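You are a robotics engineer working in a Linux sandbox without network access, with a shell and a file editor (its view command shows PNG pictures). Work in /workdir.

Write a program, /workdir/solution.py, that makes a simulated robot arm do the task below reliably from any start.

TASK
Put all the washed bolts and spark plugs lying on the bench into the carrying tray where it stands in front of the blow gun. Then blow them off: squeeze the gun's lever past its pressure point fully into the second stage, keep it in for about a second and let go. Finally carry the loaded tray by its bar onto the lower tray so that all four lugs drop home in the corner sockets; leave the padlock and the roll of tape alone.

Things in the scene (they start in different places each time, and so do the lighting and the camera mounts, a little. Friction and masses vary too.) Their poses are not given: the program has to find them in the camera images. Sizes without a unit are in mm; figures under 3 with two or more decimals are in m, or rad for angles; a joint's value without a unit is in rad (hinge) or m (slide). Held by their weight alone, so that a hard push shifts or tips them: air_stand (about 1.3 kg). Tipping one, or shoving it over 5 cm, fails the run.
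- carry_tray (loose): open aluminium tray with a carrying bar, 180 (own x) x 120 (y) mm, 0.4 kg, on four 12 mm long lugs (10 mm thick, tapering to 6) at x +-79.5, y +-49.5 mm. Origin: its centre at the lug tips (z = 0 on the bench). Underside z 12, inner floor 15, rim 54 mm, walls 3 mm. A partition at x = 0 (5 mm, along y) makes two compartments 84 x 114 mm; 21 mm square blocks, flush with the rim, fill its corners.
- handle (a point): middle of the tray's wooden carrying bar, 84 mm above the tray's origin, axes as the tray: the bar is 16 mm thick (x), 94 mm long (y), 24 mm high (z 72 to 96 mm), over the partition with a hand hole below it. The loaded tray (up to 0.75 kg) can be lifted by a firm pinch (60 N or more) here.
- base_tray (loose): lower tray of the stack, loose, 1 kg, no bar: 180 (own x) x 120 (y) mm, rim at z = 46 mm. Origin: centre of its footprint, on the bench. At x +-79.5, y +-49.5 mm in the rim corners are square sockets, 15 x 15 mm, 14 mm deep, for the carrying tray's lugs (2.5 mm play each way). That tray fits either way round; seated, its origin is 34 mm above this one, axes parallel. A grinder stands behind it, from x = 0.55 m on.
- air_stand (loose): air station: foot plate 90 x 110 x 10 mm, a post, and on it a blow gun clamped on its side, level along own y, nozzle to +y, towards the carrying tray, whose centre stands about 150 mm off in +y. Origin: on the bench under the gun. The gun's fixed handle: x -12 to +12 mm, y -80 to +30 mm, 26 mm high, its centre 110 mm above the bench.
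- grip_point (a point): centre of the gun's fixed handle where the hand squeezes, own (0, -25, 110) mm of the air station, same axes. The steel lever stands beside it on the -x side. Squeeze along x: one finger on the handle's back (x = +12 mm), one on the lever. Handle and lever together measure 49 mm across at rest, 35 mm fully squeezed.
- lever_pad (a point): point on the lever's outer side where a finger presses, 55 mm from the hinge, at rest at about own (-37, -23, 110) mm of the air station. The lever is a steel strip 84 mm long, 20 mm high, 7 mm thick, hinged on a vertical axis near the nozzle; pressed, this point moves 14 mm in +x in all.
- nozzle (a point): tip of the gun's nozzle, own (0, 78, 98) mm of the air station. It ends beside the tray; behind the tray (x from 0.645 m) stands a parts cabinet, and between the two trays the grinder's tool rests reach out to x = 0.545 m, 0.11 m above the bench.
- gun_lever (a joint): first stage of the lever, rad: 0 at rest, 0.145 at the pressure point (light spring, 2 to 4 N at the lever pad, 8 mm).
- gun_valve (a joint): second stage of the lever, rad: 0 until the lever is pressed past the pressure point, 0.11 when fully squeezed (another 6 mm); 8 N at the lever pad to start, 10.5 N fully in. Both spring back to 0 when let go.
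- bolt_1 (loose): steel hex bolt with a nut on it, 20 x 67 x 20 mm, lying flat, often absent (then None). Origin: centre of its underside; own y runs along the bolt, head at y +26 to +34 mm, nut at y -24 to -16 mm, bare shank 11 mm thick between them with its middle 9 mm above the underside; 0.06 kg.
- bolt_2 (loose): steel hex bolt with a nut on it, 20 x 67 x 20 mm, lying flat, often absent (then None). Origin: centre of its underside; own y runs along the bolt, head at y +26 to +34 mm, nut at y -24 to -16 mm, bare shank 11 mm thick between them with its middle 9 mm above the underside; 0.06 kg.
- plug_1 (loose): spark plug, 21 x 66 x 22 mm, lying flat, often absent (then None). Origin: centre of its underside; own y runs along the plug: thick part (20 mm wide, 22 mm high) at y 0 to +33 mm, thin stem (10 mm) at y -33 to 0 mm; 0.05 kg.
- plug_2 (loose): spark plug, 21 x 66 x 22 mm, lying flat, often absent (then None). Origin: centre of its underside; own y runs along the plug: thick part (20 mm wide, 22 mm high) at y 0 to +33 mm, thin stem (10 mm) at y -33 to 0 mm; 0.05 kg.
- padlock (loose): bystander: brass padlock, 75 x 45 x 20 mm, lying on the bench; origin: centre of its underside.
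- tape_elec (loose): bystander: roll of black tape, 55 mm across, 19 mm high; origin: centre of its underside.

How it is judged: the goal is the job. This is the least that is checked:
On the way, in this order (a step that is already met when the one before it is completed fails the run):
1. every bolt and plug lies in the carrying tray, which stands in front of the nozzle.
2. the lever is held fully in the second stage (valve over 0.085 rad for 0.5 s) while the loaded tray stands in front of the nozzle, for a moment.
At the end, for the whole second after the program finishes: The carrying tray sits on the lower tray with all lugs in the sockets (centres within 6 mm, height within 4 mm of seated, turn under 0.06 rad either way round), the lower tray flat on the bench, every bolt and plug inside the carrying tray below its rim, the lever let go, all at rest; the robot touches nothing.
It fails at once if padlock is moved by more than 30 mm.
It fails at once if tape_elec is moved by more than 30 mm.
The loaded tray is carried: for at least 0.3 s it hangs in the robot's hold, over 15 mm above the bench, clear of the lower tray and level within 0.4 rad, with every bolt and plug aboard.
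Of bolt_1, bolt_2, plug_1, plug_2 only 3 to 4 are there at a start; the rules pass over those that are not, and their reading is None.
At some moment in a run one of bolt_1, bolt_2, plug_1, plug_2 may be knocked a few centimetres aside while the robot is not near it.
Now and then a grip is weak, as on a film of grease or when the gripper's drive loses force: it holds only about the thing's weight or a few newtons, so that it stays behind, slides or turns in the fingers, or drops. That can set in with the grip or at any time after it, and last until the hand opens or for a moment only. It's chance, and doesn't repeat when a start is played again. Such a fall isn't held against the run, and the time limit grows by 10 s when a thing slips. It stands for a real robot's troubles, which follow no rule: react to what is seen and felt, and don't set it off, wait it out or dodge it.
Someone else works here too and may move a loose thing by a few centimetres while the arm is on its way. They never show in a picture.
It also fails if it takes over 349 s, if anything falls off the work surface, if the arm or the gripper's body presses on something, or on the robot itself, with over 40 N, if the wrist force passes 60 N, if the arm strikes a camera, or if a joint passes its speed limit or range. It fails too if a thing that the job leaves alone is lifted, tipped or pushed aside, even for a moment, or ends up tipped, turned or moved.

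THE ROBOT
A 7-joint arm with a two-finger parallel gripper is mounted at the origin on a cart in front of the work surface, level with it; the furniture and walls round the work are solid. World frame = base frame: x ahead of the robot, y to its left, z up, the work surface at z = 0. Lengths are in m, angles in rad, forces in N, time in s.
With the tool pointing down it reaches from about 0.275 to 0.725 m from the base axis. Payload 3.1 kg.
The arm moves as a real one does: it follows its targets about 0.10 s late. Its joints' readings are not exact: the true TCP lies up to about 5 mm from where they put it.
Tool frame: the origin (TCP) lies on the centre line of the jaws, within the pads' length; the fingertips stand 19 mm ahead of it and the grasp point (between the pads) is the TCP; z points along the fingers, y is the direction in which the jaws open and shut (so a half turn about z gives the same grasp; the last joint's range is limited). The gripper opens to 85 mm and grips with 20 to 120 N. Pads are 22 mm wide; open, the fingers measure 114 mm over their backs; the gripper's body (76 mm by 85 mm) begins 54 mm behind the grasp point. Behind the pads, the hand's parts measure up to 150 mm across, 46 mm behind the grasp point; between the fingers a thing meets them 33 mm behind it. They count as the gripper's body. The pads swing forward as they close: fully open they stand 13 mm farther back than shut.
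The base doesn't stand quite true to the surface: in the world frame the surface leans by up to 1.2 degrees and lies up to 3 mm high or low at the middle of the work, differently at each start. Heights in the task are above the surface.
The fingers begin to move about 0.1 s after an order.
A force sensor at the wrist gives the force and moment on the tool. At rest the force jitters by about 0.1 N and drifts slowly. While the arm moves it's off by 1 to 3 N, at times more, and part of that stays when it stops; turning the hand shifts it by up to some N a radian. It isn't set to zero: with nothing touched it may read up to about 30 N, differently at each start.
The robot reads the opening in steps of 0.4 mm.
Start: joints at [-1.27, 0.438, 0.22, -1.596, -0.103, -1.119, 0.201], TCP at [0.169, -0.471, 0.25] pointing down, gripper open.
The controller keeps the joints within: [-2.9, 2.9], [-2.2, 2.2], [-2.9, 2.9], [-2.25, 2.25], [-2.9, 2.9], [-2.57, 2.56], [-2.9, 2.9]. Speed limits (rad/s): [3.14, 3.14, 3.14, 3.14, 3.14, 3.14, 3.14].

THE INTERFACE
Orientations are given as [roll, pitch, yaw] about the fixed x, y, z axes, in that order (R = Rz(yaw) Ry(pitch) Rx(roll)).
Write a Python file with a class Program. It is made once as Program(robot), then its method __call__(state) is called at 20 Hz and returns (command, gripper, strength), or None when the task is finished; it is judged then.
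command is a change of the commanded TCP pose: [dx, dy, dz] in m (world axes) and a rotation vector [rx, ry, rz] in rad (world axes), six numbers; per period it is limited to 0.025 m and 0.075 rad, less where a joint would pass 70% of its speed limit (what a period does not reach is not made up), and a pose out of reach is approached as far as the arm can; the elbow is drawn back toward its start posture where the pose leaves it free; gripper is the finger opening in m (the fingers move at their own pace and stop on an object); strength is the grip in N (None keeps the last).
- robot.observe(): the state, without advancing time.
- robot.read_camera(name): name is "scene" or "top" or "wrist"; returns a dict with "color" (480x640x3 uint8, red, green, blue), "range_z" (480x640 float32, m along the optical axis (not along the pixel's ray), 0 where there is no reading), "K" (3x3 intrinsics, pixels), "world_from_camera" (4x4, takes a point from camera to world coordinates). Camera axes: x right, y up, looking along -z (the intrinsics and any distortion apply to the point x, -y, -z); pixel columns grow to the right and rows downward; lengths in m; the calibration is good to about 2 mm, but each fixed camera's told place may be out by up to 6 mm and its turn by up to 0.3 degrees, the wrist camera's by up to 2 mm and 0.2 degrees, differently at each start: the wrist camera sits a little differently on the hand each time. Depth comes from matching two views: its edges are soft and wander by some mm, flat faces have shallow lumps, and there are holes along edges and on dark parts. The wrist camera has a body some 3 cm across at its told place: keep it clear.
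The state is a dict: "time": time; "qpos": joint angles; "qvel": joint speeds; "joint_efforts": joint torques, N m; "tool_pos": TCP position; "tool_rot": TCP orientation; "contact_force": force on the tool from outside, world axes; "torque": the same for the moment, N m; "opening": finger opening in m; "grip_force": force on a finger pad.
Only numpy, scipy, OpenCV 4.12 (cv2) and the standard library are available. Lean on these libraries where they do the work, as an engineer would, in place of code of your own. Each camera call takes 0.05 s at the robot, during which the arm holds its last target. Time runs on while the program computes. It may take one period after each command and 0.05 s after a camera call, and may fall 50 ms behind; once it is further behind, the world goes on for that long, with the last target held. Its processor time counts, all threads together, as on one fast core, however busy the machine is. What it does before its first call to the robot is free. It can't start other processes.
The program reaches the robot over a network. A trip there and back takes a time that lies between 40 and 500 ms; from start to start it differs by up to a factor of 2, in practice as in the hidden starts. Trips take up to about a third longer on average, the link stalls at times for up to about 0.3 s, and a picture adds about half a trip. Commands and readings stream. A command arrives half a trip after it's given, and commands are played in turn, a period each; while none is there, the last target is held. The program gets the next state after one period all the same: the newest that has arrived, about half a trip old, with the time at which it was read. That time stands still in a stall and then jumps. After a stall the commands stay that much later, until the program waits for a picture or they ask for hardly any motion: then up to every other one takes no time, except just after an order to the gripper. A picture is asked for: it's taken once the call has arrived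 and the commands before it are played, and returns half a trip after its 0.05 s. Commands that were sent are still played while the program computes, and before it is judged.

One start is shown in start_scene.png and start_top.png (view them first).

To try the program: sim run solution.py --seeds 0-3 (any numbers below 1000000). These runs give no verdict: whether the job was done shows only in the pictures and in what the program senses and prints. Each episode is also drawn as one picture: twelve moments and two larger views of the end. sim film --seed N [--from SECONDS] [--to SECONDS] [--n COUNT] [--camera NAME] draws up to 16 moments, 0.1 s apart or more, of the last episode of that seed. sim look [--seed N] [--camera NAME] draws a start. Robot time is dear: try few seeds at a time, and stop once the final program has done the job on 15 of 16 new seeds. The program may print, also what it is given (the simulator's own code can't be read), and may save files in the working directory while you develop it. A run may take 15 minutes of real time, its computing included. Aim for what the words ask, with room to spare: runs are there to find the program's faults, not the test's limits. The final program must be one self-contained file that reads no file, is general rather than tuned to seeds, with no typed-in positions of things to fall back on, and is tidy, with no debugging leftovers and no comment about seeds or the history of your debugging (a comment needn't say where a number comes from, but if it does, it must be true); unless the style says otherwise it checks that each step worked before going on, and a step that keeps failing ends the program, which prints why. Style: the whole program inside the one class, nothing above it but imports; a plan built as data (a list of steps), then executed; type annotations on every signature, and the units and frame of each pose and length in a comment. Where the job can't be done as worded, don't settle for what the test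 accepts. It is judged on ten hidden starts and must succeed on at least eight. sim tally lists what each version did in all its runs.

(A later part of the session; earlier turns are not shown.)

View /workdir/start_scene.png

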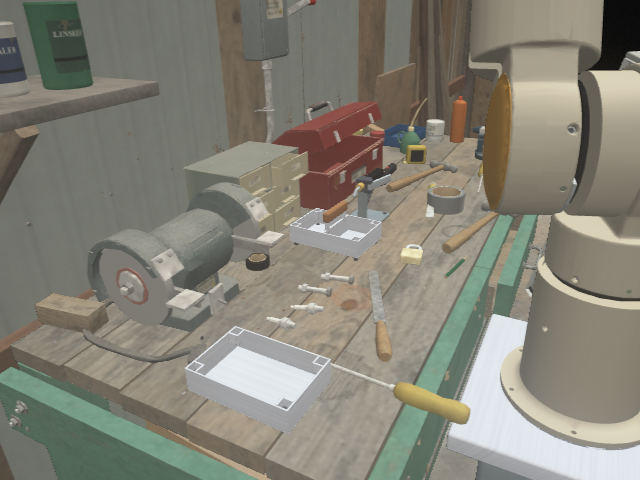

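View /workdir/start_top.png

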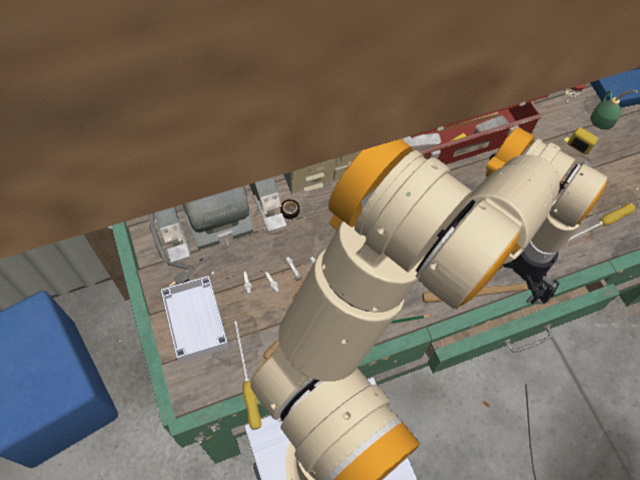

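```bash
cd /workdir; cat > solution.py <<'E'
import itertools
from typing import Any, Callable, Generator, Iterable, Optional

import cv2
import numpy as np
from scipy.optimize import least_squares
from scipy.spatial.transform import Rotation


class Program:
    """Loads bolts and plugs into the carrying tray, blows them off and stacks the tray.

    Units are m, rad, N and s unless a comment says mm.
    Bench frame: the world frame, tilted and raised so that the bench top is z = 0.
    A pose is [x, y, z, roll, pitch, yaw]; poses, points and heights are in the bench frame
    unless a comment names another one. A cloud has rows [x, y, z, whiteness 0..255].
    A shape is a list of boxes [x0, x1, y0, y1, z0, z1] in the thing's own frame.
    Actions are generators that yield one arm command per period and raise Fault on failure.
    """

    class Fault(Exception):
        """A step did not have the effect it should have had."""

    # Shapes, each in its own frame, written in mm and stored in m.
    BOLT = np.array([[-5.5, 5.5, -33, 34, 3, 15], [-9.5, 9.5, 26, 34, 0, 18],
                     [-9.5, 9.5, -24, -16, 0, 18]]) / 1e3
    PLUG = np.array([[-4.5, 4.5, -33, -4, 4, 13], [-6, 6, -4, 33, 4, 18],
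                     [-10, 10, 3, 17, 0, 21]]) / 1e3
    TRAY_WALLS = np.array([[-90, -87, -60, 60, 12, 54], [87, 90, -60, 60, 12, 54],
                           [-90, 90, -60, -57, 12, 54], [-90, 90, 57, 60, 12, 54],
                           [-2.5, 2.5, -57, 57, 12, 54], [-8, 8, -47, 47, 72, 96]]) / 1e3
    TRAY_BLOCKS = np.array([[x, x + 21, y, y + 21, 12, 54] for x in (-90, 69) for y in (-60, 39)]) / 1e3
    TRAY = np.vstack([TRAY_WALLS, np.array([-87, 87, -57, 57, 12, 15]) / 1e3])
    TRAY_HULL = np.array([[-90, 90, -60, 60, 0, 54], [-8, 8, -57, 57, 54, 96]]) / 1e3
    BASE = np.array([[-90, -87, -60, 60, 0, 46], [87, 90, -60, 60, 0, 46],
                     [-90, 90, -60, -57, 0, 46], [-90, 90, 57, 60, 0, 46]]) / 1e3
    GUN = np.array([[-12, 12, -80, 5, 97, 123], [-15, 15, 5, 35, 94, 126]]) / 1e3
    LEVER = np.array([[-31 + y / 4, -24 + y / 4, y - 4, y + 4, 100, 120] for y in range(-48, 25, 8)]) / 1e3

    PERIOD = 0.05                   # s between commands
    FULL_OPEN = 0.085               # m between the pads
    TRAY_FLOOR, TRAY_RIM, TRAY_BAR = 0.015, 0.054, 0.084    # m above the carrying tray's origin
    BASE_RIM, SEATED = 0.046, 0.034                         # m above the lower tray's origin
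    GUN_BACK = np.array([0.012, -0.025, 0.112])             # m, gun frame: the fixed finger's place
    GUN_SQUEEZED = 0.035            # m across handle and lever, fully in
    NOZZLE_SPOT = np.array([0.0, 0.150, 0.0])               # m, gun frame: where the tray belongs
    SWEEP = [(0.50, -0.46), (0.53, -0.26), (0.50, -0.06), (0.47, 0.16)]  # camera x, y in m for the survey
    SWEEP_HEIGHT = 0.27             # m, TCP while surveying
    TRAVEL_HEIGHT = 0.13            # m, lowest TCP height between places; clears the tray's bar
    LEAN = -0.12                    # rad of tool pitch that keeps the hand's body off the tray's bar
    PART_VOLUME = 11e-6             # m^3 under one part's upper surface
    FEWEST_PARTS = 3
    BUMP_FORCE = 28.0               # N of unexpected wrist force that stops a move

    def __init__(self, robot: Any) -> None:
        self.robot = robot
        self.state = robot.observe()
        self.bench = np.eye(4)                      # world from bench
        self.target = self.tool_in_world()          # commanded TCP, 4x4 in the world frame
        self.goal = self.tool()                     # commanded TCP pose, yaw not wrapped
        self.opening, self.strength = self.FULL_OPEN, 40.0
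        self.rest_force = np.array(self.state["contact_force"])     # N, world axes, nothing touched
        self.holding = False
        self.camera_on_tool = np.zeros(3)           # m, tool frame
        self.eye = np.zeros(3)                      # m, where the last picture was taken from
        self.fixtures = np.zeros((0, 3))            # m, points on the tall things round the work
        self.contents = np.zeros((0, 3))            # m, tray frame, points on the parts in the tray
        self.scene_error = np.zeros(6)              # lower tray's pose by wrist less by scene camera
        self.tray, self.base, self.gun = np.zeros((3, 6))           # poses, found by survey()
        self.parts: list[tuple[np.ndarray, np.ndarray]] = []        # (shape, pose) of parts on the bench
        self.part_count = self.FEWEST_PARTS
        plan = [                                    # (name, action, attempts)
            ("survey the bench", self.survey, 3),
            ("load the tray", self.load_tray, 7),
            ("blow off the parts", self.blow_off, 4),
            ("stack the tray", self.stack_tray, 5),
        ]
        self.commands = self.execute(plan)

    def __call__(self, state: dict) -> Optional[tuple[np.ndarray, float, float]]:
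        self.state = state
        command = next(self.commands, None)
        return None if command is None else (command, self.opening, self.strength)

    def execute(self, plan: list[tuple[str, Callable[[], Generator], int]]) -> Generator:
        """Runs the steps in turn; a step that uses up its attempts ends the program."""
        for name, action, attempts in plan:
            for _ in range(attempts):
                try:
                    yield from action()
                    print(f"{self.state['time']:5.1f} s  {name}: done")
                    break
                except self.Fault as fault:
                    print(f"{self.state['time']:5.1f} s  {name}: {fault}")
                    yield from self.back_off()
            else:
                print(f"Stopped: could not {name} in {attempts} attempts.")
                return

    # ------------------------------------------------------------------ step: survey

    def survey(self) -> Generator:
        """Finds the bench plane, both trays, the gun, the parts and the tall obstacles."""
        slope_x, slope_y, height = self.fit_plane(self.picture("scene"))
        self.bench = self.bench @ self.frame([0, 0, height, slope_y, -slope_x, 0])
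        cloud = yield from self.sweep()
        self.tray = self.find_bar(cloud)
        cloud = cloud[self.distance(self.TRAY_HULL, self.local(self.tray, cloud)) > 0.008]
        self.fixtures = self.thin(cloud[cloud[:, 2] > 0.065], 0.006, 4)
        self.base = self.find_base(cloud)
        self.gun, misfit = self.match(self.near(cloud, self.tray, 0.32), np.vstack([self.GUN, self.LEVER]),
                                      (0.105, 0.135), 0.003, np.arange(-np.pi, np.pi, 0.07))
        if misfit > 0.5:
            raise self.Fault("the blow gun is not to be seen")
        self.part_count = max(self.FEWEST_PARTS, len(self.parts))
        yield from self.travel(self.viewpoint(self.base, 0.20, -np.pi / 2))
        self.base = self.locate_base(self.level_picture())
        self.scene_error = self.base - self.locate_base(self.level_picture("scene"))

    def sweep(self) -> Generator:
        """Photographs the work area, lists the parts on the bench and returns the cloud."""
        clouds = []
        for spot in self.SWEEP[::1 if self.goal[1] < -0.15 else -1]:
            yield from self.travel(self.viewpoint(np.array(spot), self.SWEEP_HEIGHT, -np.pi / 2))
            clouds.append(self.level_picture())
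        cloud = np.vstack(clouds)
        self.parts = self.find_parts(cloud)
        return cloud

    # ------------------------------------------------------------------ step: load

    def load_tray(self) -> Generator:
        """Moves parts into the tray until the bench is clear and all are seen inside."""
        yield from self.inspect_tray()
        while True:
            if not self.parts:
                yield from self.sweep()
            if not self.parts:
                break
            self.parts = [self.parts[i] for i in np.argsort([pose[1] for _, pose in self.parts])]
            before = self.load()
            shape, in_hand = yield from self.pick(*self.parts.pop(0))
            yield from self.place(shape, in_hand)
            yield from self.inspect_tray()
            if self.load() < before + 0.4:
                raise self.Fault("the part did not arrive in the tray")
        if self.load() < self.part_count - 0.7:
            raise self.Fault("a part is neither in the tray nor to be seen on the bench")

    def pick(self, shape: np.ndarray, part: np.ndarray) -> Generator:
        """Grips and lifts the part last seen at a pose; returns its shape and its pose in the tool frame."""
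        grasp, opening = self.plan_grasp(shape, part, self.fixtures)
        self.opening = self.FULL_OPEN
        for _ in range(3):
            behind = -0.035 * np.array([np.cos(grasp[5]), np.sin(grasp[5])])    # m; fingers out of the view
            yield from self.travel(np.r_[grasp[:2] + behind, self.TRAVEL_HEIGHT, grasp[3:]])
            cloud = self.near(self.level_picture(), part, 0.16)
            found = self.find_parts(cloud)
            shifts = [np.linalg.norm(pose[:2] - part[:2]) for _, pose in found]
            if not found or min(shifts) > 0.08:
                self.parts = []
                raise self.Fault("a part is no longer where it was seen")
            shape, part = found[int(np.argmin(shifts))]
            others = cloud[(cloud[:, 2] > 0.007) & (self.distance(shape, self.local(part, cloud)) > 0.005)]
            grasp, opening = self.plan_grasp(shape, part, np.vstack([self.fixtures, self.thin(others, 0.003, 4)]))
            if min(shifts) < 0.015:
                break
        self.parts = [entry for entry in self.parts if np.linalg.norm(entry[1][:2] - part[:2]) > 0.012]
        self.opening = opening
        yield from self.move(self.raised(grasp, 0.035), 0.12, 0.001)
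        yield from self.lower(grasp, 0.03, 8.0)
        yield from self.grip(50.0, 0.007, 0.026)
        in_hand = self.relative(self.tool(), part)
        in_hand[1] = 0.0                            # the jaws centre the part
        yield from self.glide(self.raised(self.goal, 0.04), 0.08)
        return shape, in_hand

    def plan_grasp(self, shape: np.ndarray, part: np.ndarray, obstacles: np.ndarray) -> tuple[np.ndarray, float]:
        """Chooses the TCP pose and finger opening (m) that grip a part clear of the obstacle points."""
        along, width = (0.010, 0.020) if shape is self.PLUG else (0.004, 0.012)    # m, part frame y and x
        obstacles = self.near(obstacles, part, 0.18)
        options = []
        for turn, pitch, shift, gap in itertools.product(
                (-1.5, -0.5, 0.5, 1.5), (self.LEAN, 0.0, -0.22, -0.32, 0.2), (0.0, 0.006, -0.006), (0.022, 0.010)):
            spot = self.compose(part, [0, along + shift, 0.0225, 0, 0, 0])[:3]
            grasp = np.r_[spot, np.pi, pitch, part[5] + turn * np.pi]
            cost = 10 * abs(pitch - self.LEAN) + 200 * abs(shift) - 100 * gap + abs(grasp[5] + 0.5)
            if self.reachable(grasp):
                options.append((cost, [(self.hand(width + gap), grasp)], (grasp, width + gap)))
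        return self.choose(options, obstacles, "a part")

    def place(self, shape: np.ndarray, in_hand: np.ndarray) -> Generator:
        """Lays the held part (pose in the tool frame) on a free patch of the tray's floor."""
        opening = self.state["opening"] + 0.008
        release = self.plan_release(shape, in_hand, opening)
        for _ in range(3):
            yield from self.travel(np.r_[release[:2], self.tray[2] + self.TRAVEL_HEIGHT + 0.01, release[3:]])
            before, self.tray = self.tray, self.locate_tray(self.level_picture())
            release = self.plan_release(shape, in_hand, opening)
            if np.linalg.norm(self.tray[:2] - before[:2]) < 0.01 and abs(release[5] - self.goal[5]) < 0.5:
                break
        yield from self.glide(np.r_[release[:2], self.goal[2], release[3:]], 0.1)
        yield from self.move(self.raised(release, 0.045), 0.1, 0.001)
        yield from self.lower(release, 0.03, 6.0)
        yield from self.let_go(opening)
        yield from self.glide(self.raised(self.goal, 0.05), 0.06)

    def plan_release(self, shape: np.ndarray, in_hand: np.ndarray, opening: float) -> np.ndarray:
        """Chooses the TCP pose at which the held part lies low in a compartment, two to each."""
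        inside = np.vstack([self.surface(np.vstack([self.TRAY_WALLS, self.TRAY_BLOCKS]), 0.005),
                            self.thin(self.contents, 0.003, 3)])
        obstacles = np.vstack([self.transform(self.frame(self.tray), inside),
                               self.near(self.fixtures, self.tray, 0.19)])
        corners, hand = self.surface(shape, 1.0), self.hand(opening)
        options = []
        for half_turns, skew, pitch in itertools.product((0, -1, 1), (0, 0.15, -0.15, 0.3, -0.3), (self.LEAN, 0.0)):
            attitude = np.array([0, 0, 0, np.pi, pitch, self.tray[5] + half_turns * np.pi + skew])
            hanging = self.compose(attitude, in_hand)       # part pose about the TCP, bench axes
            offset = np.r_[hanging[:2], self.transform(self.frame(hanging), corners)[:, 2].min()]
            side = 1 if half_turns else -1                  # the camera stays over the bar
            for x, y, drop in itertools.product(            # m, tray frame
                    (0.045, 0.049, 0.042), (0.022, -0.022, 0.027, -0.027, 0.014, -0.014, 0), (0.001, 0.005, 0.01, 0.02)):
                spot = self.compose(self.tray, [side * x, y, self.TRAY_FLOOR + drop, 0, 0, 0])[:3]
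                release = np.r_[spot - offset, attitude[3:]]
                cost = (0.7 * abs(half_turns) + 4 * abs(skew) + 4 * abs(hanging[3]) + 100 * abs(x - 0.045)
                        + 150 * abs(abs(y) - 0.022) + 250 * drop)
                if self.reachable(release):
                    options.append((cost, [(hand, release), (shape, hanging + np.r_[release[:3], 0, 0, 0])], release))
        return self.choose(options, obstacles, "a free place in the tray")

    def inspect_tray(self) -> Generator:
        """Looks into the carrying tray from above and updates its pose and contents."""
        for _ in range(3):
            yield from self.travel(self.viewpoint(self.tray, 0.22, -np.pi / 2))
            cloud = self.level_picture()
            before, self.tray = self.tray, self.locate_tray(cloud)
            if np.linalg.norm(self.tray[:2] - before[:2]) < 0.02:
                break
        points = self.local(self.tray, cloud)
        points = points[(np.abs(points[:, :2]) < [0.087, 0.057]).all(axis=1) & (points[:, 2] > self.TRAY_FLOOR + 0.006)
                        & (points[:, 2] < 0.09) & (np.abs(points[:, 0]) > 0.011)]
        self.contents = points[self.distance(np.vstack([self.TRAY_WALLS, self.TRAY_BLOCKS]), points) > 0.003]

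    def load(self) -> float:
        """How many parts the tray's contents amount to, by volume."""
        if not len(self.contents):
            return 0.0
        cell = 0.001
        heights, _ = self.raster(self.contents, self.contents[:, 2] - self.TRAY_FLOOR, cell)
        return float(heights.sum()) * cell ** 2 / self.PART_VOLUME

    # ------------------------------------------------------------------ step: blow

    def blow_off(self) -> Generator:
        """Squeezes the lever fully for a second. The hand shifts as it closes, so that one finger
        stays on the handle's back and the stand is not pushed."""
        self.opening = self.FULL_OPEN
        for _ in range(3):
            yield from self.travel(self.viewpoint(self.compose(self.gun, [0, -0.02, 0, 0, 0, 0]), 0.19,
                                                  self.gun[5] - np.pi / 2))
            cloud = self.near(self.level_picture(), self.gun, 0.13)
            guess, _ = self.match(cloud, np.vstack([self.GUN, self.LEVER]), (0.105, 0.135), 0.002,
                                  self.gun[5] + np.arange(-0.4, 0.4, 0.04))
            before, self.gun = self.gun, self.fit(cloud, self.GUN, guess, "the blow gun")
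            if np.linalg.norm(self.gun[:2] - before[:2]) < 0.015:
                break
        wide, touching = 0.070, 0.056               # m of opening: passing over the gun, just off the lever
        self.opening, self.strength = wide, 40.0
        yield from self.move(self.raised(self.gun_grasp(touching), 0.04), 0.1, 0.001)
        if (yield from self.lower(self.gun_grasp(touching), 0.03, 6.0)):
            raise self.Fault("the fingers landed on the gun")
        yield from self.let_go(touching)
        yield from self.settle(0.0007)
        readings: list[tuple[float, float]] = []    # (time in s, opening in m)
        yield from self.work_lever(np.linspace(touching, self.GUN_SQUEEZED, 50), readings)
        yield from self.work_lever(np.full(18, self.GUN_SQUEEZED - 0.004), readings)
        yield from self.work_lever(np.linspace(self.GUN_SQUEEZED, touching, 30), readings)
        yield from self.let_go(wide)
        yield from self.move(self.raised(self.goal, 0.06), 0.06, 0.003)
        times = [time for time, opening in readings if abs(opening - self.GUN_SQUEEZED) < 0.0012]
        if len(times) < 12 or times[-1] - times[0] < 0.7:
            raise self.Fault("the lever was not held fully in")

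    def work_lever(self, openings: np.ndarray, readings: list[tuple[float, float]]) -> Generator:
        """Plays one finger opening (m) per period and notes the openings that are read."""
        for opening in openings:
            self.opening = float(opening)
            yield from self.step(self.gun_grasp(max(opening, self.GUN_SQUEEZED)))
            readings.append((self.state["time"], self.state["opening"]))

    def gun_grasp(self, opening: float) -> np.ndarray:
        """TCP pose that puts one finger on the handle's back at the given opening (m)."""
        spot = self.transform(self.frame(self.gun), self.GUN_BACK - [opening / 2, 0, 0])
        return np.r_[spot, np.pi, 0, self.gun[5] - np.pi / 2]

    # ------------------------------------------------------------------ step: stack

    def stack_tray(self) -> Generator:
        """Carries the tray onto the lower one and checks that it sits in the sockets."""
        yield from self.inspect_tray()
        yield from self.lift_tray()
        yield from self.seat_tray()
        yield from self.let_go(0.05)
        yield from self.glide(self.raised(self.goal, 0.05), 0.06)
        yield from self.inspect_tray()
        if not self.seated():
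            raise self.Fault("the tray does not sit in the sockets")

    def lift_tray(self) -> Generator:
        """Pinches the bar, lifts the tray a little and draws it away from the nozzle."""
        grasp = self.tool_pose(self.compose(self.tray, [0, 0, self.TRAY_BAR, np.pi, 0, np.pi / 2]), np.pi / 2)
        self.opening = 0.05
        yield from self.travel(self.raised(grasp, 0.07))
        self.tray = self.locate_tray(self.level_picture())
        grasp = self.tool_pose(self.compose(self.tray, [0, 0, self.TRAY_BAR, np.pi, 0, np.pi / 2]), np.pi / 2)
        yield from self.move(self.raised(grasp, 0.04), 0.1, 0.001)
        if (yield from self.lower(grasp, 0.04, 8.0)):
            raise self.Fault("the fingers landed on the tray")
        yield from self.settle(0.001)
        yield from self.grip(100.0, 0.012, 0.020)
        yield from self.glide(self.raised(self.goal, 0.025), 0.04)
        if np.linalg.norm(self.local(self.gun, self.tray) - self.NOZZLE_SPOT) < 0.07:
            away = self.frame(self.gun)[:3, :3] @ [-0.02, 0.03, 0.0]
            yield from self.glide(self.goal + np.r_[away, 0, 0, 0], 0.08)
        yield from self.settle(0.003)

    def seat_tray(self) -> Generator:
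        """Brings the held tray over the lower one and lets it down until the lugs are home."""
        in_hand = self.tray_in_hand(self.picture())
        for _ in range(4):
            self.base = self.base_from_scene()
            # Held 40 mm short, the tray leaves the far end of the lower one in the wrist camera's view.
            yield from self.travel(self.over_base(in_hand, -0.04, self.BASE_RIM + 0.022), in_hand)
            moved = self.base_from_scene()
            if np.linalg.norm(moved[:2] - self.base[:2]) > 0.008:
                continue
            cloud = self.picture()
            in_hand = self.tray_in_hand(cloud)
            self.base = self.fit(cloud[cloud[:, 2] > 0.02], self.BASE, moved, "the lower tray")
            yield from self.move(self.over_base(in_hand, 0.0, self.BASE_RIM + 0.006), 0.06, 0.0007)
            yield from self.lower(self.over_base(in_hand, 0.0, self.SEATED - 0.001), 0.01, 7.0)
            self.tray = self.compose(self.tool(), in_hand)
            if self.tray[2] - self.base[2] < self.SEATED + 0.004:
                return
            yield from self.glide(self.raised(self.goal, 0.02), 0.04)
        raise self.Fault("the lugs do not find the sockets")

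    def over_base(self, in_hand: np.ndarray, y: float, z: float) -> np.ndarray:
        """TCP pose that holds the tray (pose in the tool frame) at (0, y, z) m in the lower tray's frame."""
        tray = self.compose(self.base, [0, y, z, 0, 0, 0])
        return self.tool_pose(self.compose(tray, self.relative(in_hand, np.zeros(6))), self.goal[5])

    def tray_in_hand(self, cloud: np.ndarray) -> np.ndarray:
        """Measures the held tray's pose in the tool frame."""
        guess = self.compose(self.tool(), [0, 0, self.TRAY_BAR, np.pi, 0, np.pi / 2])
        self.tray = self.fit(cloud, self.TRAY, guess, "the tray in the hand", tilting=True)
        return self.relative(self.tool(), self.tray)

    def seated(self) -> bool:
        """Whether the carrying tray, as last seen, sits in the lower tray's sockets."""
        error = np.abs(self.relative(self.base_from_scene(), self.tray) - [0, 0, self.SEATED, 0, 0, 0])
        return bool((error < [0.008, 0.008, 0.003, 0.03, 0.025, 0.05]).all())

    # ------------------------------------------------------------------ motion

    def step(self, goal: np.ndarray, guarded: bool = True) -> Generator:
        """Commands a TCP pose for one period and watches the grip and the wrist force."""
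        target = self.bench @ self.frame(goal)
        turn = Rotation.from_matrix(target[:3, :3] @ self.target[:3, :3].T).as_rotvec()
        command = np.r_[target[:3, 3] - self.target[:3, 3], turn]
        self.target, self.goal = target, np.array(goal)
        yield command
        if guarded and self.holding and self.state["opening"] < 0.006:
            raise self.Fault("the load slipped out of the fingers")
        if guarded and np.linalg.norm(self.force()) > self.BUMP_FORCE:
            raise self.Fault("the hand bumped into something")

    def glide(self, goal: np.ndarray, speed: float, guarded: bool = True) -> Generator:
        """Moves in a straight line to a TCP pose at a mean speed (m/s), easing in and out."""
        start = self.goal
        change = goal - start
        if np.abs(change).max() < 1e-4:
            return
        duration = max(np.linalg.norm(change[:3]) / speed, np.linalg.norm(change[3:]) / 0.9) + 0.2
        for u in np.linspace(0, 1, int(duration / self.PERIOD) + 2)[1:]:
            yield from self.step(start + change * u * u * (3 - 2 * u), guarded)

    def settle(self, tolerance: float) -> Generator:
        """Waits until the arm rests within a tolerance (m) of its goal, making up any lasting offset."""
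        goal = self.goal
        for _ in range(3):
            calm = 0
            for _ in range(45):
                yield from self.step(goal)
                error = self.relative(goal, self.tool())
                close = np.linalg.norm(error[:3]) < tolerance and np.linalg.norm(error[3:]) < 0.008
                calm = calm + 1 if close and np.abs(self.state["qvel"]).max() < 0.07 else 0
                if calm >= 3:
                    self.rest_force = np.array(self.state["contact_force"])
                    return
            self.target, self.goal = self.tool_in_world(), self.tool_pose(self.tool(), goal[5])
            yield from self.glide(goal, 0.05)
            tolerance += 0.0007
        raise self.Fault("the arm does not reach its goal")

    def move(self, goal: np.ndarray, speed: float, tolerance: float) -> Generator:
        """Glides to a TCP pose (speed in m/s) and comes to rest within a tolerance (m)."""
        yield from self.glide(goal, speed)
        yield from self.settle(tolerance)

    def lower(self, goal: np.ndarray, speed: float, limit: float) -> Generator:
        """Descends to a TCP pose (speed in m/s); stops and returns True if pushed up by over limit (N)."""
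        count = int(np.linalg.norm(goal[:3] - self.goal[:3]) / speed / self.PERIOD) + 2
        for index, pose in enumerate([*np.linspace(self.goal, goal, count), *[goal] * 30]):
            yield from self.step(pose)
            if self.force()[2] > limit:
                yield from self.glide(np.r_[pose[:2], self.tool()[2] + 0.0005, pose[3:]], 0.2, guarded=False)
                yield from self.pause(0.6)
                return True
            if index >= count and self.tool()[2] < goal[2] + 0.0007:
                break
        return False

    def travel(self, goal: np.ndarray, tray_in_hand: Optional[np.ndarray] = None) -> Generator:
        """Goes up, across and down to a TCP pose, on the shortest way clear of the fixtures.
        tray_in_hand is the carried tray's pose in the tool frame."""
        start = self.goal
        margin = np.tile([-0.012, 0.012], 3)        # m, for the arm's error on the move
        hand = self.hand(self.opening) + margin
        lowest = max(self.TRAVEL_HEIGHT, min(start[2], goal[2]) if tray_in_hand is None else goal[2])
        options = []
        for rise, (share, inward) in itertools.product(
                (0.0, 0.03, 0.07, 0.12), [(0.5, 0.0), *itertools.product((0.25, 0.7), (0.04, 0.08))]):
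            first, last = (np.r_[pose[:2], max(pose[2], lowest + rise), pose[3:]] for pose in (start, goal))
            via = first + share * (last - first) - [inward, 0, 0, 0, 0, 0]
            path = [*np.linspace(first, via, 10)[1:], *np.linspace(via, last, 10)[1:-1]]
            bodies = [(hand, pose) for pose in path]
            if tray_in_hand is not None:
                bodies += [(self.TRAY_HULL + margin, self.compose(pose, tray_in_hand)) for pose in path]
            options.append((60 * rise + 25 * inward, bodies, [first, via, last] if inward else [first, last]))
        for pose in self.choose(options, self.fixtures, "the next place", overlap=0.02):
            yield from self.glide(pose, 0.16 if self.holding else 0.22)
        yield from self.move(goal, 0.15, 0.003)

    def pause(self, duration: float) -> Generator:
        """Holds still for a duration (s)."""
        for _ in range(round(duration / self.PERIOD)):
            yield from self.step(self.goal, guarded=False)

    def grip(self, strength: float, thinnest: float, thickest: float) -> Generator:
        """Closes the fingers (strength in N) and checks the width (m) of what they hold."""
        self.opening, self.strength = 0.0, strength
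        start, history = self.state["opening"], {}
        for _ in range(60):
            yield from self.step(self.goal)
            history[self.state["time"]] = self.state["opening"]
            recent = list(history.values())[-6:]
            if recent[-1] < start - 0.003 and np.ptp(recent) < 0.0005:
                break
        if not thinnest < self.state["opening"] < thickest:
            raise self.Fault(f"the fingers closed to {self.state['opening'] * 1e3:.0f} mm")
        self.holding = True

    def let_go(self, opening: float) -> Generator:
        """Sets the finger opening (m) and waits for it."""
        self.opening, self.holding = opening, False
        for _ in range(40):
            yield from self.step(self.goal, guarded=False)
            if abs(self.state["opening"] - opening) < 0.0015:
                return

    def back_off(self) -> Generator:
        """After a fault: frees the fingers and rises clear of the work."""
        yield from self.pause(0.5)
        yield from self.let_go(min(self.FULL_OPEN, max(self.opening, self.state["opening"] + 0.015)))
        yield from self.glide(self.raised(self.goal, max(0.0, 0.2 - self.goal[2])), 0.08, guarded=False)
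        yield from self.pause(0.8)
        self.rest_force = np.array(self.state["contact_force"])

    def force(self) -> np.ndarray:
        """Outside force on the tool (N, world axes) since the arm last rested."""
        return self.state["contact_force"] - self.rest_force

    def tool_in_world(self) -> np.ndarray:
        """Measured TCP, 4x4 in the world frame."""
        return self.frame(np.r_[self.state["tool_pos"], self.state["tool_rot"]])

    def tool(self) -> np.ndarray:
        """Measured TCP pose."""
        return self.tool_pose(self.pose(np.linalg.inv(self.bench) @ self.tool_in_world()), 0.0)

    def viewpoint(self, spot: np.ndarray, height: float, yaw: float) -> np.ndarray:
        """TCP pose at a height (m) from which the wrist camera looks down on a spot (x, y in m)."""
        attitude = np.array([spot[0], spot[1], height, np.pi, 0, yaw])
        return np.r_[self.transform(self.frame(attitude), np.array([-0.025, -0.015, 0])), attitude[3:]]

    # ------------------------------------------------------------------ clearance

    def hand(self, opening: float) -> np.ndarray:
        """The hand's shape in the tool frame at an opening (m): fingers, links, body and camera."""
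        half = opening / 2
        tip = 0.019 - 0.013 * (opening / self.FULL_OPEN) ** 2
        span = 0.055 + 0.24 * opening
        boxes = [[-0.020, 0.020, -span, span, -0.100, -0.033], [-0.039, 0.039, -0.044, 0.044, -0.300, -0.054],
                 np.repeat(self.camera_on_tool, 2) + np.tile([-0.024, 0.024], 3)]
        for side in (-1, 1):
            boxes.append([-0.011, 0.011, *sorted([side * half, side * (half + 0.014)]), -0.022, tip])
            boxes.append([-0.014, 0.014, *sorted([side * half, side * (half + 0.032)]), -0.033, -0.022])
        return np.array(boxes)

    def reachable(self, pose: np.ndarray) -> bool:
        """Whether a TCP pose leaves the last joint and the elbow inside their ranges."""
        twist = pose[5] - np.arctan2(pose[1], pose[0])
        wrist_radius = np.hypot(pose[0], pose[1]) + 0.37 * np.sin(pose[4]) * np.cos(twist)     # m from the base axis
        return bool(-2.62 < twist < 2.8 and (wrist_radius > 0.35 or pose[4] == 0.0) and wrist_radius < 0.72)

    def choose(self, options: list[tuple[float, list, Any]], obstacles: np.ndarray, what: str,
               overlap: float = 0.006) -> Any:
        """Picks from (cost, [(shape, pose), ...], result) the result that is cheapest once every mm short
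        of 3 mm clearance from the obstacle points is added. More overlap (m) than given is a fault."""
        best_cost, best_gap, best = np.inf, -np.inf, None
        for index in np.argsort([option[0] for option in options], kind="stable"):
            cost, bodies, result = options[index]
            if cost >= best_cost:
                break
            gap = 0.003
            for shape, pose in bodies:
                points = self.local(pose, obstacles)
                close = ((points > shape[:, ::2].min(axis=0) - 0.003) & (points < shape[:, 1::2].max(axis=0) + 0.003))
                gap = self.distance(shape, points[close.all(axis=1)]).min(initial=gap)
                if cost + 1e3 * (0.003 - gap) >= best_cost:
                    break
            else:
                best_cost, best_gap, best = cost + 1e3 * (0.003 - gap), gap, result
        if best_gap < -overlap:
            raise self.Fault(f"the hand has no room to reach {what}")
        return best

    # ------------------------------------------------------------------ perception

    def picture(self, camera: str = "wrist") -> np.ndarray:
        """Takes a picture and returns its cloud, without the hand and the smeared depth at edges."""
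        shot = self.robot.read_camera(camera)
        self.state = self.robot.observe()
        depth, lens = shot["range_z"], shot["K"]
        rows, columns = np.indices(depth.shape)
        rays = np.stack([(columns - lens[0, 2]) / lens[0, 0], (lens[1, 2] - rows) / lens[1, 1],
                         -np.ones(depth.shape)], axis=-1)
        mount = np.linalg.inv(self.bench) @ shot["world_from_camera"]
        points = self.transform(mount, rays * depth[..., None])
        self.eye = mount[:3, 3]
        spread = cv2.dilate(depth, None) - cv2.erode(np.where(depth > 0, depth, np.float32(9)), None)
        valid = (depth > 0) & (spread < 0.03 * depth) & (points[..., 2] > -0.03) & (points[..., 2] < 0.3)
        if camera == "wrist":
            self.camera_on_tool = self.local(self.tool(), self.eye)
            close, own = (depth > 0) & (depth < 0.18), np.zeros(depth.shape, np.uint8)
            own[close] = self.distance(self.hand(self.state["opening"]), self.local(self.tool(), points[close])) < 0.006
            valid &= cv2.dilate(own, None, iterations=8) == 0
        return np.c_[points[valid], shot["color"][valid].min(axis=1)]

    def level_picture(self, camera: str = "wrist") -> np.ndarray:
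        """A picture whose heights count from the bench as seen in it. A wrist picture also resets
        the bench frame's height to the bench under the hand."""
        cloud = self.picture(camera)
        plane = self.fit_plane(cloud)
        cloud[:, 2] -= cloud[:, :2] @ plane[:2] + plane[2]
        if camera == "wrist":
            height = self.goal[:2] @ plane[:2] + plane[2]
            self.bench = self.bench @ self.frame([0, 0, height, 0, 0, 0])
            self.goal = self.raised(self.goal, -height)
        return cloud

    def fit_plane(self, cloud: np.ndarray) -> np.ndarray:
        """Fits z = a x + b y + c (m) to the bench top and returns [a, b, c]."""
        points = self.near(cloud[::11], np.zeros(2), 0.9)
        points = points[points[:, 0] > 0.23]        # beyond the robot's cart
        terms, plane = np.c_[points[:, :2], np.ones(len(points))], np.zeros(3)
        for band in (0.012, 0.008, 0.005, 0.003, 0.002, 0.0015):
            inliers = np.abs(terms @ plane - points[:, 2]) < band
            if inliers.sum() < 200:
                raise self.Fault("the bench is not to be seen")
            plane = np.linalg.lstsq(terms[inliers], points[inliers, 2], rcond=None)[0]
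        return plane

    def find_parts(self, cloud: np.ndarray) -> list[tuple[np.ndarray, np.ndarray]]:
        """Lists (shape, pose) of the bolts and plugs on the bench: bright, low and of the right relief."""
        bright = 1.3 * np.median(cloud[np.abs(cloud[:, 2]) < 0.003, 3])
        cloud = cloud[cloud[:, 2] > 0.005]
        seeds = cloud[(cloud[:, 2] > 0.012) & (cloud[:, 2] < 0.026) & (cloud[:, 3] > bright)]
        parts = []
        for blob in self.blobs(seeds, 0.002):
            if not 0.025 < np.linalg.norm(np.ptp(blob[:, :2], axis=0)) < 0.3:
                continue
            low, high = blob[:, :2].min(axis=0) - 0.03, blob[:, :2].max(axis=0) + 0.03
            patch = cloud[((cloud[:, :2] > low) & (cloud[:, :2] < high)).all(axis=1)]
            fits = [self.match(patch, shape, (0.0, 0.06), 0.002, np.arange(-np.pi, np.pi, np.pi / 18))
                    for shape in (self.BOLT, self.PLUG)]
            if min(misfit for _, misfit in fits) > 0.35:
                continue
            fits = [self.match(self.near(patch, pose, 0.05), shape, (0.0, 0.06), 0.001,
                               pose[5] + np.add.outer([0, np.pi], np.linspace(-0.12, 0.12, 7)).ravel())
                    for shape, (pose, _) in zip((self.BOLT, self.PLUG), fits)]
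            kind = int(fits[1][1] < fits[0][1])
            pose, misfit = fits[kind]
            if misfit < 0.15 and all(np.linalg.norm(pose[:2] - other[:2]) > 0.012 for _, other in parts):
                parts.append(((self.BOLT, self.PLUG)[kind], self.pose(self.frame(pose))))
        return parts

    def find_bar(self, cloud: np.ndarray) -> np.ndarray:
        """Rough pose of the carrying tray, from its bar: a free-standing strip with a tray under it."""
        cloud = self.thin(cloud[cloud[:, 2] > 0.01], 0.002, 1)
        best_support, best = 1500, None
        for level in np.arange(0.075, 0.14, 0.01):
            for blob in self.blobs(cloud[cloud[:, 2] > level], 0.002):
                centre, size, angle = cv2.minAreaRect(blob[:, :2].astype(np.float32))
                if not (0.010 < min(size) < 0.026 and 0.08 < max(size) < 0.105):
                    continue
                yaw = self.wrap(np.radians(angle) + (np.pi / 2 if size[0] > size[1] else 0), 0.0, np.pi)
                ridge = self.local([*centre, 0, 0, 0, yaw], blob)
                ridge = ridge[(np.abs(ridge[:, :2]) < [0.004, 0.04]).all(axis=1)]
                if len(ridge) < 20:
                    continue
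                slope, top = np.polyfit(ridge[:, 1], ridge[:, 2], 1)
                pose = self.compose([*centre, top, np.arctan(slope), 0, yaw], [0, 0, -0.096, 0, 0, 0])
                support = (self.distance(self.TRAY, self.local(pose, self.near(cloud, pose, 0.12))) < 0.008).sum()
                if support > best_support:
                    best_support, best = support, pose
        if best is None:
            raise self.Fault("the carrying tray is not to be seen")
        return best

    def locate_tray(self, cloud: np.ndarray) -> np.ndarray:
        """Exact pose of the carrying tray, which may have been moved since it was last seen."""
        try:
            guess = self.find_bar(cloud)
        except self.Fault:                          # the hand hides part of the bar: go by the rim
            guess, _ = self.match(self.near(cloud, self.tray, 0.18) - [0, 0, self.tray[2], 0], self.TRAY_WALLS,
                                  (0.04, 0.1), 0.003, self.tray[5] + np.arange(-0.5, 0.5, 0.05))
            guess[2] = self.tray[2]
        return self.fit(cloud, self.TRAY, guess, "the carrying tray", tilting=True)

    def find_base(self, cloud: np.ndarray) -> np.ndarray:
        """Rough pose of the lower tray, from its rim."""
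        pose, misfit = self.match(cloud, self.BASE, (0.03, 0.05), 0.004, np.arange(-np.pi / 2, np.pi / 2, 0.05))
        return pose

    def locate_base(self, cloud: np.ndarray) -> np.ndarray:
        """Exact pose of the lower tray, looked for round the place where it was last seen."""
        cloud = self.near(cloud[(cloud[:, 2] > 0.012) & (cloud[:, 2] < 0.05)], self.base, 0.19)
        return self.fit(cloud, self.BASE, self.find_base(cloud), "the lower tray")

    def base_from_scene(self) -> np.ndarray:
        """The lower tray's pose by the scene camera, corrected for that camera's mounting error."""
        return self.locate_base(self.level_picture("scene")) + self.scene_error

    def match(self, cloud: np.ndarray, shape: np.ndarray, band: tuple[float, float], cell: float,
              yaws: np.ndarray) -> tuple[np.ndarray, float]:
        """Slides a shape's relief over that of the cloud, both cut to a band of heights (m), on a grid
        of the given cell (m). Returns the best pose and its misfit: 0 is perfect, 1 is bare bench."""
        cloud = cloud[(cloud[:, 2] > band[0]) & (cloud[:, 2] < band[1])]
        if len(cloud) < 10:
            return np.zeros(6), np.inf
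        radius = int((np.hypot(np.abs(shape[:, :2]).max(), np.abs(shape[:, 2:4]).max())) / cell) + 5
        relief, origin = self.raster(cloud, cloud[:, 2] - band[0], cell, radius)
        relief = cv2.GaussianBlur(relief, (0, 0), 1.0)
        grid = (np.indices((2 * radius + 1,) * 2).transpose(1, 2, 0) - radius) * cell
        best, best_misfit = np.zeros(6), np.inf
        for yaw in yaws:
            x, y = grid @ [np.cos(yaw), np.sin(yaw)], grid @ [-np.sin(yaw), np.cos(yaw)]
            template = np.zeros(x.shape, np.float32)
            for x0, x1, y0, y1, _, top in shape + np.array([-1, 1, -1, 1, 0, 0]) * cell / 2:
                covered = (x > x0) & (x < x1) & (y > y0) & (y < y1)
                template[covered] = np.maximum(template[covered], top - band[0])
            mask = cv2.dilate((template > 0).astype(np.float32), None, iterations=3)
            template = cv2.GaussianBlur(template, (0, 0), 1.0)
            error, _, (column, row), _ = cv2.minMaxLoc(cv2.matchTemplate(relief, template, cv2.TM_SQDIFF, mask=mask))
            misfit = error / float((template ** 2).sum())
            if misfit < best_misfit:
                best_misfit = misfit
                best = np.r_[origin + (np.array([row, column]) + radius) * cell, 0, 0, 0, yaw]
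        return best, best_misfit

    def fit(self, cloud: np.ndarray, shape: np.ndarray, guess: np.ndarray, what: str,
            tilting: bool = False) -> np.ndarray:
        """Refines a pose until the shape's faces that are turned to the camera lie on the cloud."""
        free = [0, 1, 2, 3, 4, 5] if tilting else [0, 1, 2, 5]
        pose, eye = np.array(guess), self.local(guess, self.eye)
        faces = []
        for box, axis, side in itertools.product(shape, range(3), (0, 1)):
            if (eye[axis] > box[2 * axis + side]) == bool(side):
                faces.append(box.copy())
                faces[-1][2 * axis:2 * axis + 2] = box[2 * axis + side]
        faces = np.array(faces)

        def gaps(values: np.ndarray, points: np.ndarray) -> np.ndarray:
            pose[free] = values
            return self.distance(faces, self.local(pose, points))

        cloud = self.thin(self.near(cloud[cloud[:, 2] > 0.006], guess, 0.14), 0.002, 1)
        for reach in (0.016, 0.006, 0.003):         # m from a face within which a point counts
            points = cloud[gaps(pose[free], cloud) < reach]
            if len(points) < 150:
                raise self.Fault(f"{what} is not to be seen")
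            pose[free] = least_squares(gaps, pose[free], args=(points[::len(points) // 2500 + 1],), loss="soft_l1",
                                       f_scale=reach / 5, x_scale="jac", ftol=1e-4, gtol=None, max_nfev=20).x
        return pose

    # ------------------------------------------------------------------ geometry

    @staticmethod
    def frame(pose: Iterable[float]) -> np.ndarray:
        """4x4 matrix of a pose."""
        pose, matrix = np.asarray(pose, float), np.eye(4)
        matrix[:3, :3], matrix[:3, 3] = Rotation.from_euler("xyz", pose[3:]).as_matrix(), pose[:3]
        return matrix

    @staticmethod
    def pose(matrix: np.ndarray) -> np.ndarray:
        """Pose of a 4x4 matrix."""
        return np.r_[matrix[:3, 3], Rotation.from_matrix(matrix[:3, :3]).as_euler("xyz")]

    def compose(self, parent: Iterable[float], child: Iterable[float]) -> np.ndarray:
        """A pose given in the parent's frame, expressed in the frame the parent is given in."""
        return self.pose(self.frame(parent) @ self.frame(child))

    def relative(self, parent: np.ndarray, other: np.ndarray) -> np.ndarray:
        """Another pose expressed in the parent's frame."""
        return self.pose(np.linalg.inv(self.frame(parent)) @ self.frame(other))

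    def tool_pose(self, pose: np.ndarray, yaw: float) -> np.ndarray:
        """The same pose with its roll near pi and its yaw near the given one, fit for interpolation."""
        return np.r_[pose[:3], self.wrap(pose[3], np.pi, 2 * np.pi), pose[4], self.wrap(pose[5], yaw, 2 * np.pi)]

    @staticmethod
    def wrap(angle: float, centre: float, period: float) -> float:
        """The angle, shifted by whole periods to lie nearest to the centre."""
        return centre + (angle - centre + period / 2) % period - period / 2

    @staticmethod
    def raised(pose: np.ndarray, height: float) -> np.ndarray:
        """The pose moved up by a height (m)."""
        return pose + [0, 0, height, 0, 0, 0]

    @staticmethod
    def transform(matrix: np.ndarray, points: np.ndarray) -> np.ndarray:
        """Applies a 4x4 matrix to points."""
        return points[..., :3] @ matrix[:3, :3].T + matrix[:3, 3]

    def local(self, pose: Iterable[float], points: np.ndarray) -> np.ndarray:
        """Points expressed in the frame of a pose."""
        return self.transform(np.linalg.inv(self.frame(pose)), points)

    @staticmethod
    def near(points: np.ndarray, spot: np.ndarray, radius: float) -> np.ndarray:
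        """The points within a radius (m) of a spot, seen from above."""
        return points[np.hypot(points[:, 0] - spot[0], points[:, 1] - spot[1]) < radius]

    @staticmethod
    def distance(shape: np.ndarray, points: np.ndarray) -> np.ndarray:
        """Distance (m) from points in a shape's frame to that shape, negative inside."""
        nearest, columns = np.full(len(points), np.inf), np.ascontiguousarray(points.T)
        for box in shape:
            beyond = np.maximum(box[::2, None] - columns, columns - box[1::2, None])
            outside = np.sqrt((np.maximum(beyond, 0) ** 2).sum(axis=0))
            nearest = np.minimum(nearest, outside + np.minimum(beyond.max(axis=0), 0))
        return nearest

    @staticmethod
    def surface(shape: np.ndarray, spacing: float) -> np.ndarray:
        """Points filling a shape's boxes, corners included, at most a spacing (m) apart."""
        return np.array([point for box in shape for point in itertools.product(
            *(np.linspace(low, high, int((high - low) / spacing) + 2) for low, high in box.reshape(3, 2)))])

    @staticmethod
    def thin(points: np.ndarray, cell: float, least: int) -> np.ndarray:
        """The mean point of each cube (side in m) that holds at least so many points."""
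        keys = np.floor(points[:, :3] / cell).astype(np.int64) @ [1 << 40, 1 << 20, 1]
        _, cube, counts = np.unique(keys, return_inverse=True, return_counts=True)
        means = np.stack([np.bincount(cube, points[:, axis]) / counts for axis in range(3)], axis=1)
        return means[counts >= least]

    @staticmethod
    def raster(points: np.ndarray, values: np.ndarray, cell: float, border: int = 0) -> tuple[np.ndarray, np.ndarray]:
        """Plan view of the largest value per cell (m), rows along x, and the x, y (m) of its first cell."""
        origin = points[:, :2].min(axis=0) - border * cell
        index = np.rint((points[:, :2] - origin) / cell).astype(int)
        image = np.zeros(index.max(axis=0) + border + 1, np.float32)
        np.maximum.at(image, tuple(index.T), values.astype(np.float32))
        return image, origin

    def blobs(self, points: np.ndarray, cell: float) -> list[np.ndarray]:
        """Splits points into the groups that hang together seen from above on a grid (cell in m)."""
        if not len(points):
            return []
        image, origin = self.raster(points, np.ones(len(points)), cell)
        count, labels, stats, _ = cv2.connectedComponentsWithStats(image.astype(np.uint8))
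        label = labels[tuple(np.rint((points[:, :2] - origin) / cell).astype(int).T)]
        return [points[label == index] for index in range(1, count) if stats[index, cv2.CC_STAT_AREA] >= 30]
E
cat > wrap.txt <<'E'


import pickle as _pk, time as _t, os as _os
np.set_printoptions(precision=1,suppress=True,linewidth=200)
_P=Program
class _R:
    def __init__(s,r): s.r=r; s.pics=[]; s.p=None
    def observe(s): return s.r.observe()
    def read_camera(s,n):
        c=s.r.read_camera(n); s.pics.append(dict(c,n=n,st=s.r.observe(),bench=s.p.bench.copy(),goal=s.p.goal.copy(),tray=s.p.tray.copy(),base=s.p.base.copy())); return c
class Program(_P):
    def __init__(s,robot):
        r=_R(robot); s.log=[]; s.txt=[]; super().__init__(r); r.p=s
        s.tag='%d'%(abs(s.state['contact_force']@[1e3,1e4,1e5])%1e5); print('tag',s.tag)
    def say(s,*a): s.txt.append('%.1f p%d '%(s.state['time'],len(s.robot.pics)-1)+' '.join(str(x) for x in a))
    def where(s):
        g=s.commands;n=[]
        while g is not None: n.append(g.gi_code.co_name); g=g.gi_yieldfrom
        return '/'.join(n[1:-1])
    def dump(s):
        _pk.dump((s.log,s.robot.pics),open('d/r%s.pkl'%s.tag,'wb')); open('d/r%s.txt'%s.tag,'w').write('\n'.join(s.txt)+'\n')
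    def __call__(s,st):
        try: o=super().__call__(st)
        except Exception:
            import traceback; print(traceback.format_exc()); o=None
        if o is None or st['time']>345: s.dump(); return None
        w=s.where(); o=s.inject(o,w)
        s.log.append((st,s.target[:3,3].copy(),o[1],w,s.rest_force)); return o
    def inject(s,o,w): return o
    def fit(s,c,sh,g,what,**k):
        p=super().fit(c,sh,g,what,**k); s.say('fit',what,p*1e3,'d',(p-g)*1e3); return p
    def match(s,c,sh,b,cell,y):
        p,m=super().match(c,sh,b,cell,y)
        if len(sh)!=3: s.say('match',len(sh),p*1e3,round(m,3))
        elif cell<0.0015: s.mm.append(round(m,3))
        return p,m
    def find_parts(s,c):
        s.mm=[];r=super().find_parts(c); s.say('parts',[('B' if a is s.BOLT else 'P',(p[[0,1,5]]*1e3).astype(int).tolist()) for a,p in r],s.mm); return r
    def choose(s,o,ob,what,**k):
        t=_t.process_time();r=super().choose(o,ob,what,**k);t=_t.process_time()-t
        b=[x for x in o if x[2] is r][0]; g=min(s.distance(sh,s.local(p,ob)).min(initial=1) for sh,p in b[1]) if 'next' not in what or b[0]>0 else 1
        if g<1: s.say('choose',what,'cost %.1f gap %.1f cpu %.2f'%(b[0],g*1e3,t),b[1][0][1]*1e3)
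        return r
    def inspect_tray(s):
        yield from super().inspect_tray(); s.say('load %.2f top %.1f'%(s.load(),s.contents[:,2].max(initial=0)*1e3),'tray in gun',s.relative(s.gun,s.tray)*1e3)
    def lower(s,g,*a):
        r=yield from super().lower(g,*a); s.say('lower',r,(s.tool()-g)[:3]*1e3,s.force()); return r
    def grip(s,*a):
        yield from super().grip(*a); s.say('grip',round(s.state['opening']*1e3,1),round(s.state['grip_force']),s.force())
    def tray_in_hand(s,*a):
        r=super().tray_in_hand(*a); s.say('inhand',r*1e3); return r
    def seated(s):
        r=super().seated(); print('seated',r,s.relative(s.base,s.tray)*1e3,'load %.2f/%d top %.0f'%(s.load(),s.part_count,s.contents[:,2].max(initial=0)*1e3)); return r
E
cat > off.py <<'E'
import pickle,time,numpy as np
from dev import Program
class Fake:
    def __init__(s,p): s.p=p; s.i=0
    def observe(s): return s.p[s.i]['st']
    def read_camera(s,n): return s.p[s.i]
def load(f):
    log,p=pickle.load(open(f,'rb'));r=Fake(p);P=Program(r)
    def pic(i,level=True):
        r.i=i;P.state=p[i]['st'];P.goal=P.tool()
        for k in('bench','goal','tray','base'):
            if k in p[i]: setattr(P,k,p[i][k].copy())
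        return (P.level_picture if level else P.picture)(p[i]['n'])
    P.say=lambda *a:print(*a)
    return P,pic,log,p
E
cat solution.py wrap.txt > dev.py; cat > t2.py <<'E'
from off import *
P,pic,log,p=load('d/e1.pkl')
a,b,c=P.fit_plane(pic(0,False));P.bench=P.frame([0,0,c,b,-a,0]);print(P.fit_plane(pic(0,False))*1e3)
def T(n,f,*a):
    t=time.process_time();r=f(*a);print('   ',n,round(time.process_time()-t,2));return r
cl=np.vstack([T('pic',pic,i) for i in (1,3,5,8)])
T('parts',P.find_parts,cl);P.tray=T('bar',P.find_bar,cl);print(P.tray*1e3)
cl=cl[P.distance(P.TRAY_HULL,P.local(P.tray,cl))>.008]
P.base=T('base',P.find_base,cl)
g,_=T('gun',P.match,P.near(cl,P.tray,.32),np.vstack([P.GUN,P.LEVER]),(.105,.135),.003,np.arange(-np.pi,np.pi,.07))
for i in (1,2): P.fit(pic(i),P.GUN,g,'gun')
for i in (1,3,4): T('tray',P.locate_tray,pic(i))
for i in (0,11,13,8,9,12,14): T('base',P.locate_base,pic(i))
for i in (5,6,7): T('parts',P.find_parts,pic(i))
E
python3 t2.py
```

```text
tag 6617
[ 0.1  0.1 -0.1]
    pic 0.04
    pic 0.16
    pic 0.18
    pic 0.11
parts [('P', [454, -133, 1436]), ('B', [470, -13, 1705]), ('P', [479, -79, 1476]), ('B', [483, 45, 1610])] [0.242, 0.244, 0.375, 0.109, 0.215, 0.217, 0.053, 0.303, 0.355, 0.133, 0.078, 0.289, 0.329, 0.261]
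    parts 1.43
    bar 0.03
[ 524.8 -290.9    0.4   -3.5    0.    17.8]
match 4 [ 423.7  176.5    0.     0.     0.  -120.8] 0.318
    base 0.18
match 12 [ 508.9 -432.1    0.     0.     0.     8.4] 0.089
    gun 0.2
fit gun [ 508.9 -434.6    0.9    0.     0.    24.1] d [ 0.  -2.5  0.9  0.   0.  15.7]
fit gun [ 509.2 -434.6    1.     0.     0.    14.4] d [ 0.3 -2.5  1.   0.   0.   6. ]
fit the carrying tray [ 633.5 -509.5    3.3  101.1   33.8   -4.3] d [ -2.3 -17.4  -7.  -58.4  33.8  82.5]
    tray 0.41
fit the carrying tray [ 524.8 -290.6    0.6   -2.7    3.3   23. ] d [-0.2 -0.3  0.4 -2.1  3.3  5.2]
    tray 0.29
fit the carrying tray [ 525.9 -292.3    0.6   -3.2    1.5   24. ] d [-0.3  0.5  0.3 -0.9  1.5  9.5]
    tray 0.32
match 4 [ 428.2  177.9    0.     0.     0.  -120.8] 0.418
fit the lower tray [427.1 178.6  -1.8   0.    0.  -92.9] d [-1.1  0.7 -1.8  0.   0.  27.9]
    base 0.19
match 4 [ 424.5  180.6    0.     0.     0.  -120.8] 0.406
fit the lower tray [427.1 178.5  -1.6   0.    0.  -92.9] d [ 2.7 -2.  -1.6  0.   0.  27.9]
    base 0.1
match 4 [ 428.2  179.8    0.     0.     0.  -120.8] 0.402
fit the lower tray [427.1 178.4  -1.8   0.    0.  -92. ] d [-1.1 -1.4 -1.8  0.   0.  28.8]
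    base 0.1
match 4 [ 425.7  177.2    0.     0.     0.  -120.8] 0.333
fit the lower tray [ 424.8  176.4    0.5    0.     0.  -100.1] d [-0.9 -0.9  0.5  0.   0.  20.7]
    base 0.09
match 4 [ 426.9  175.2    0.     0.     0.  -120.8] 0.331
fit the lower tray [ 425.6  174.4    0.5    0.     0.  -100.6] d [-1.3 -0.8  0.5  0.   0.  20.2]
    base 0.1
match 4 [ 424.3  173.9    0.     0.     0.  -120.8] 0.402
fit the lower tray [425.6 174.5   0.4   0.    0.  -99.1] d [ 1.2  0.5  0.4  0.   0.  21.7]
    base 0.1
match 4 [ 424.5  177.3    0.     0.     0.  -120.8] 0.452
fit the lower tray [425.6 174.4   0.4   0.    0.  -99.6] d [ 1.  -2.9  0.4  0.   0.  21.2]
    base 0.1
parts [('P', [454, -133, 1396]), ('P', [479, -80, 1476])] [0.239, 0.227, 0.401, 0.12, 0.175, 0.366, 0.366, 0.141, 0.218, 0.352]
    parts 0.85
parts [('B', [469, -14, 1705]), ('P', [477, -80, 1436])] [0.494, 0.302, 0.102, 0.315, 0.384, 0.13, 0.164, 0.332, 0.271, 0.309]
    parts 0.93
parts [('B', [469, -15, 1705]), ('P', [477, -79, 1436]), ('B', [483, 43, 1610])] [0.416, 0.309, 0.117, 0.335, 0.395, 0.137, 0.138, 0.33]
    parts 0.69
```

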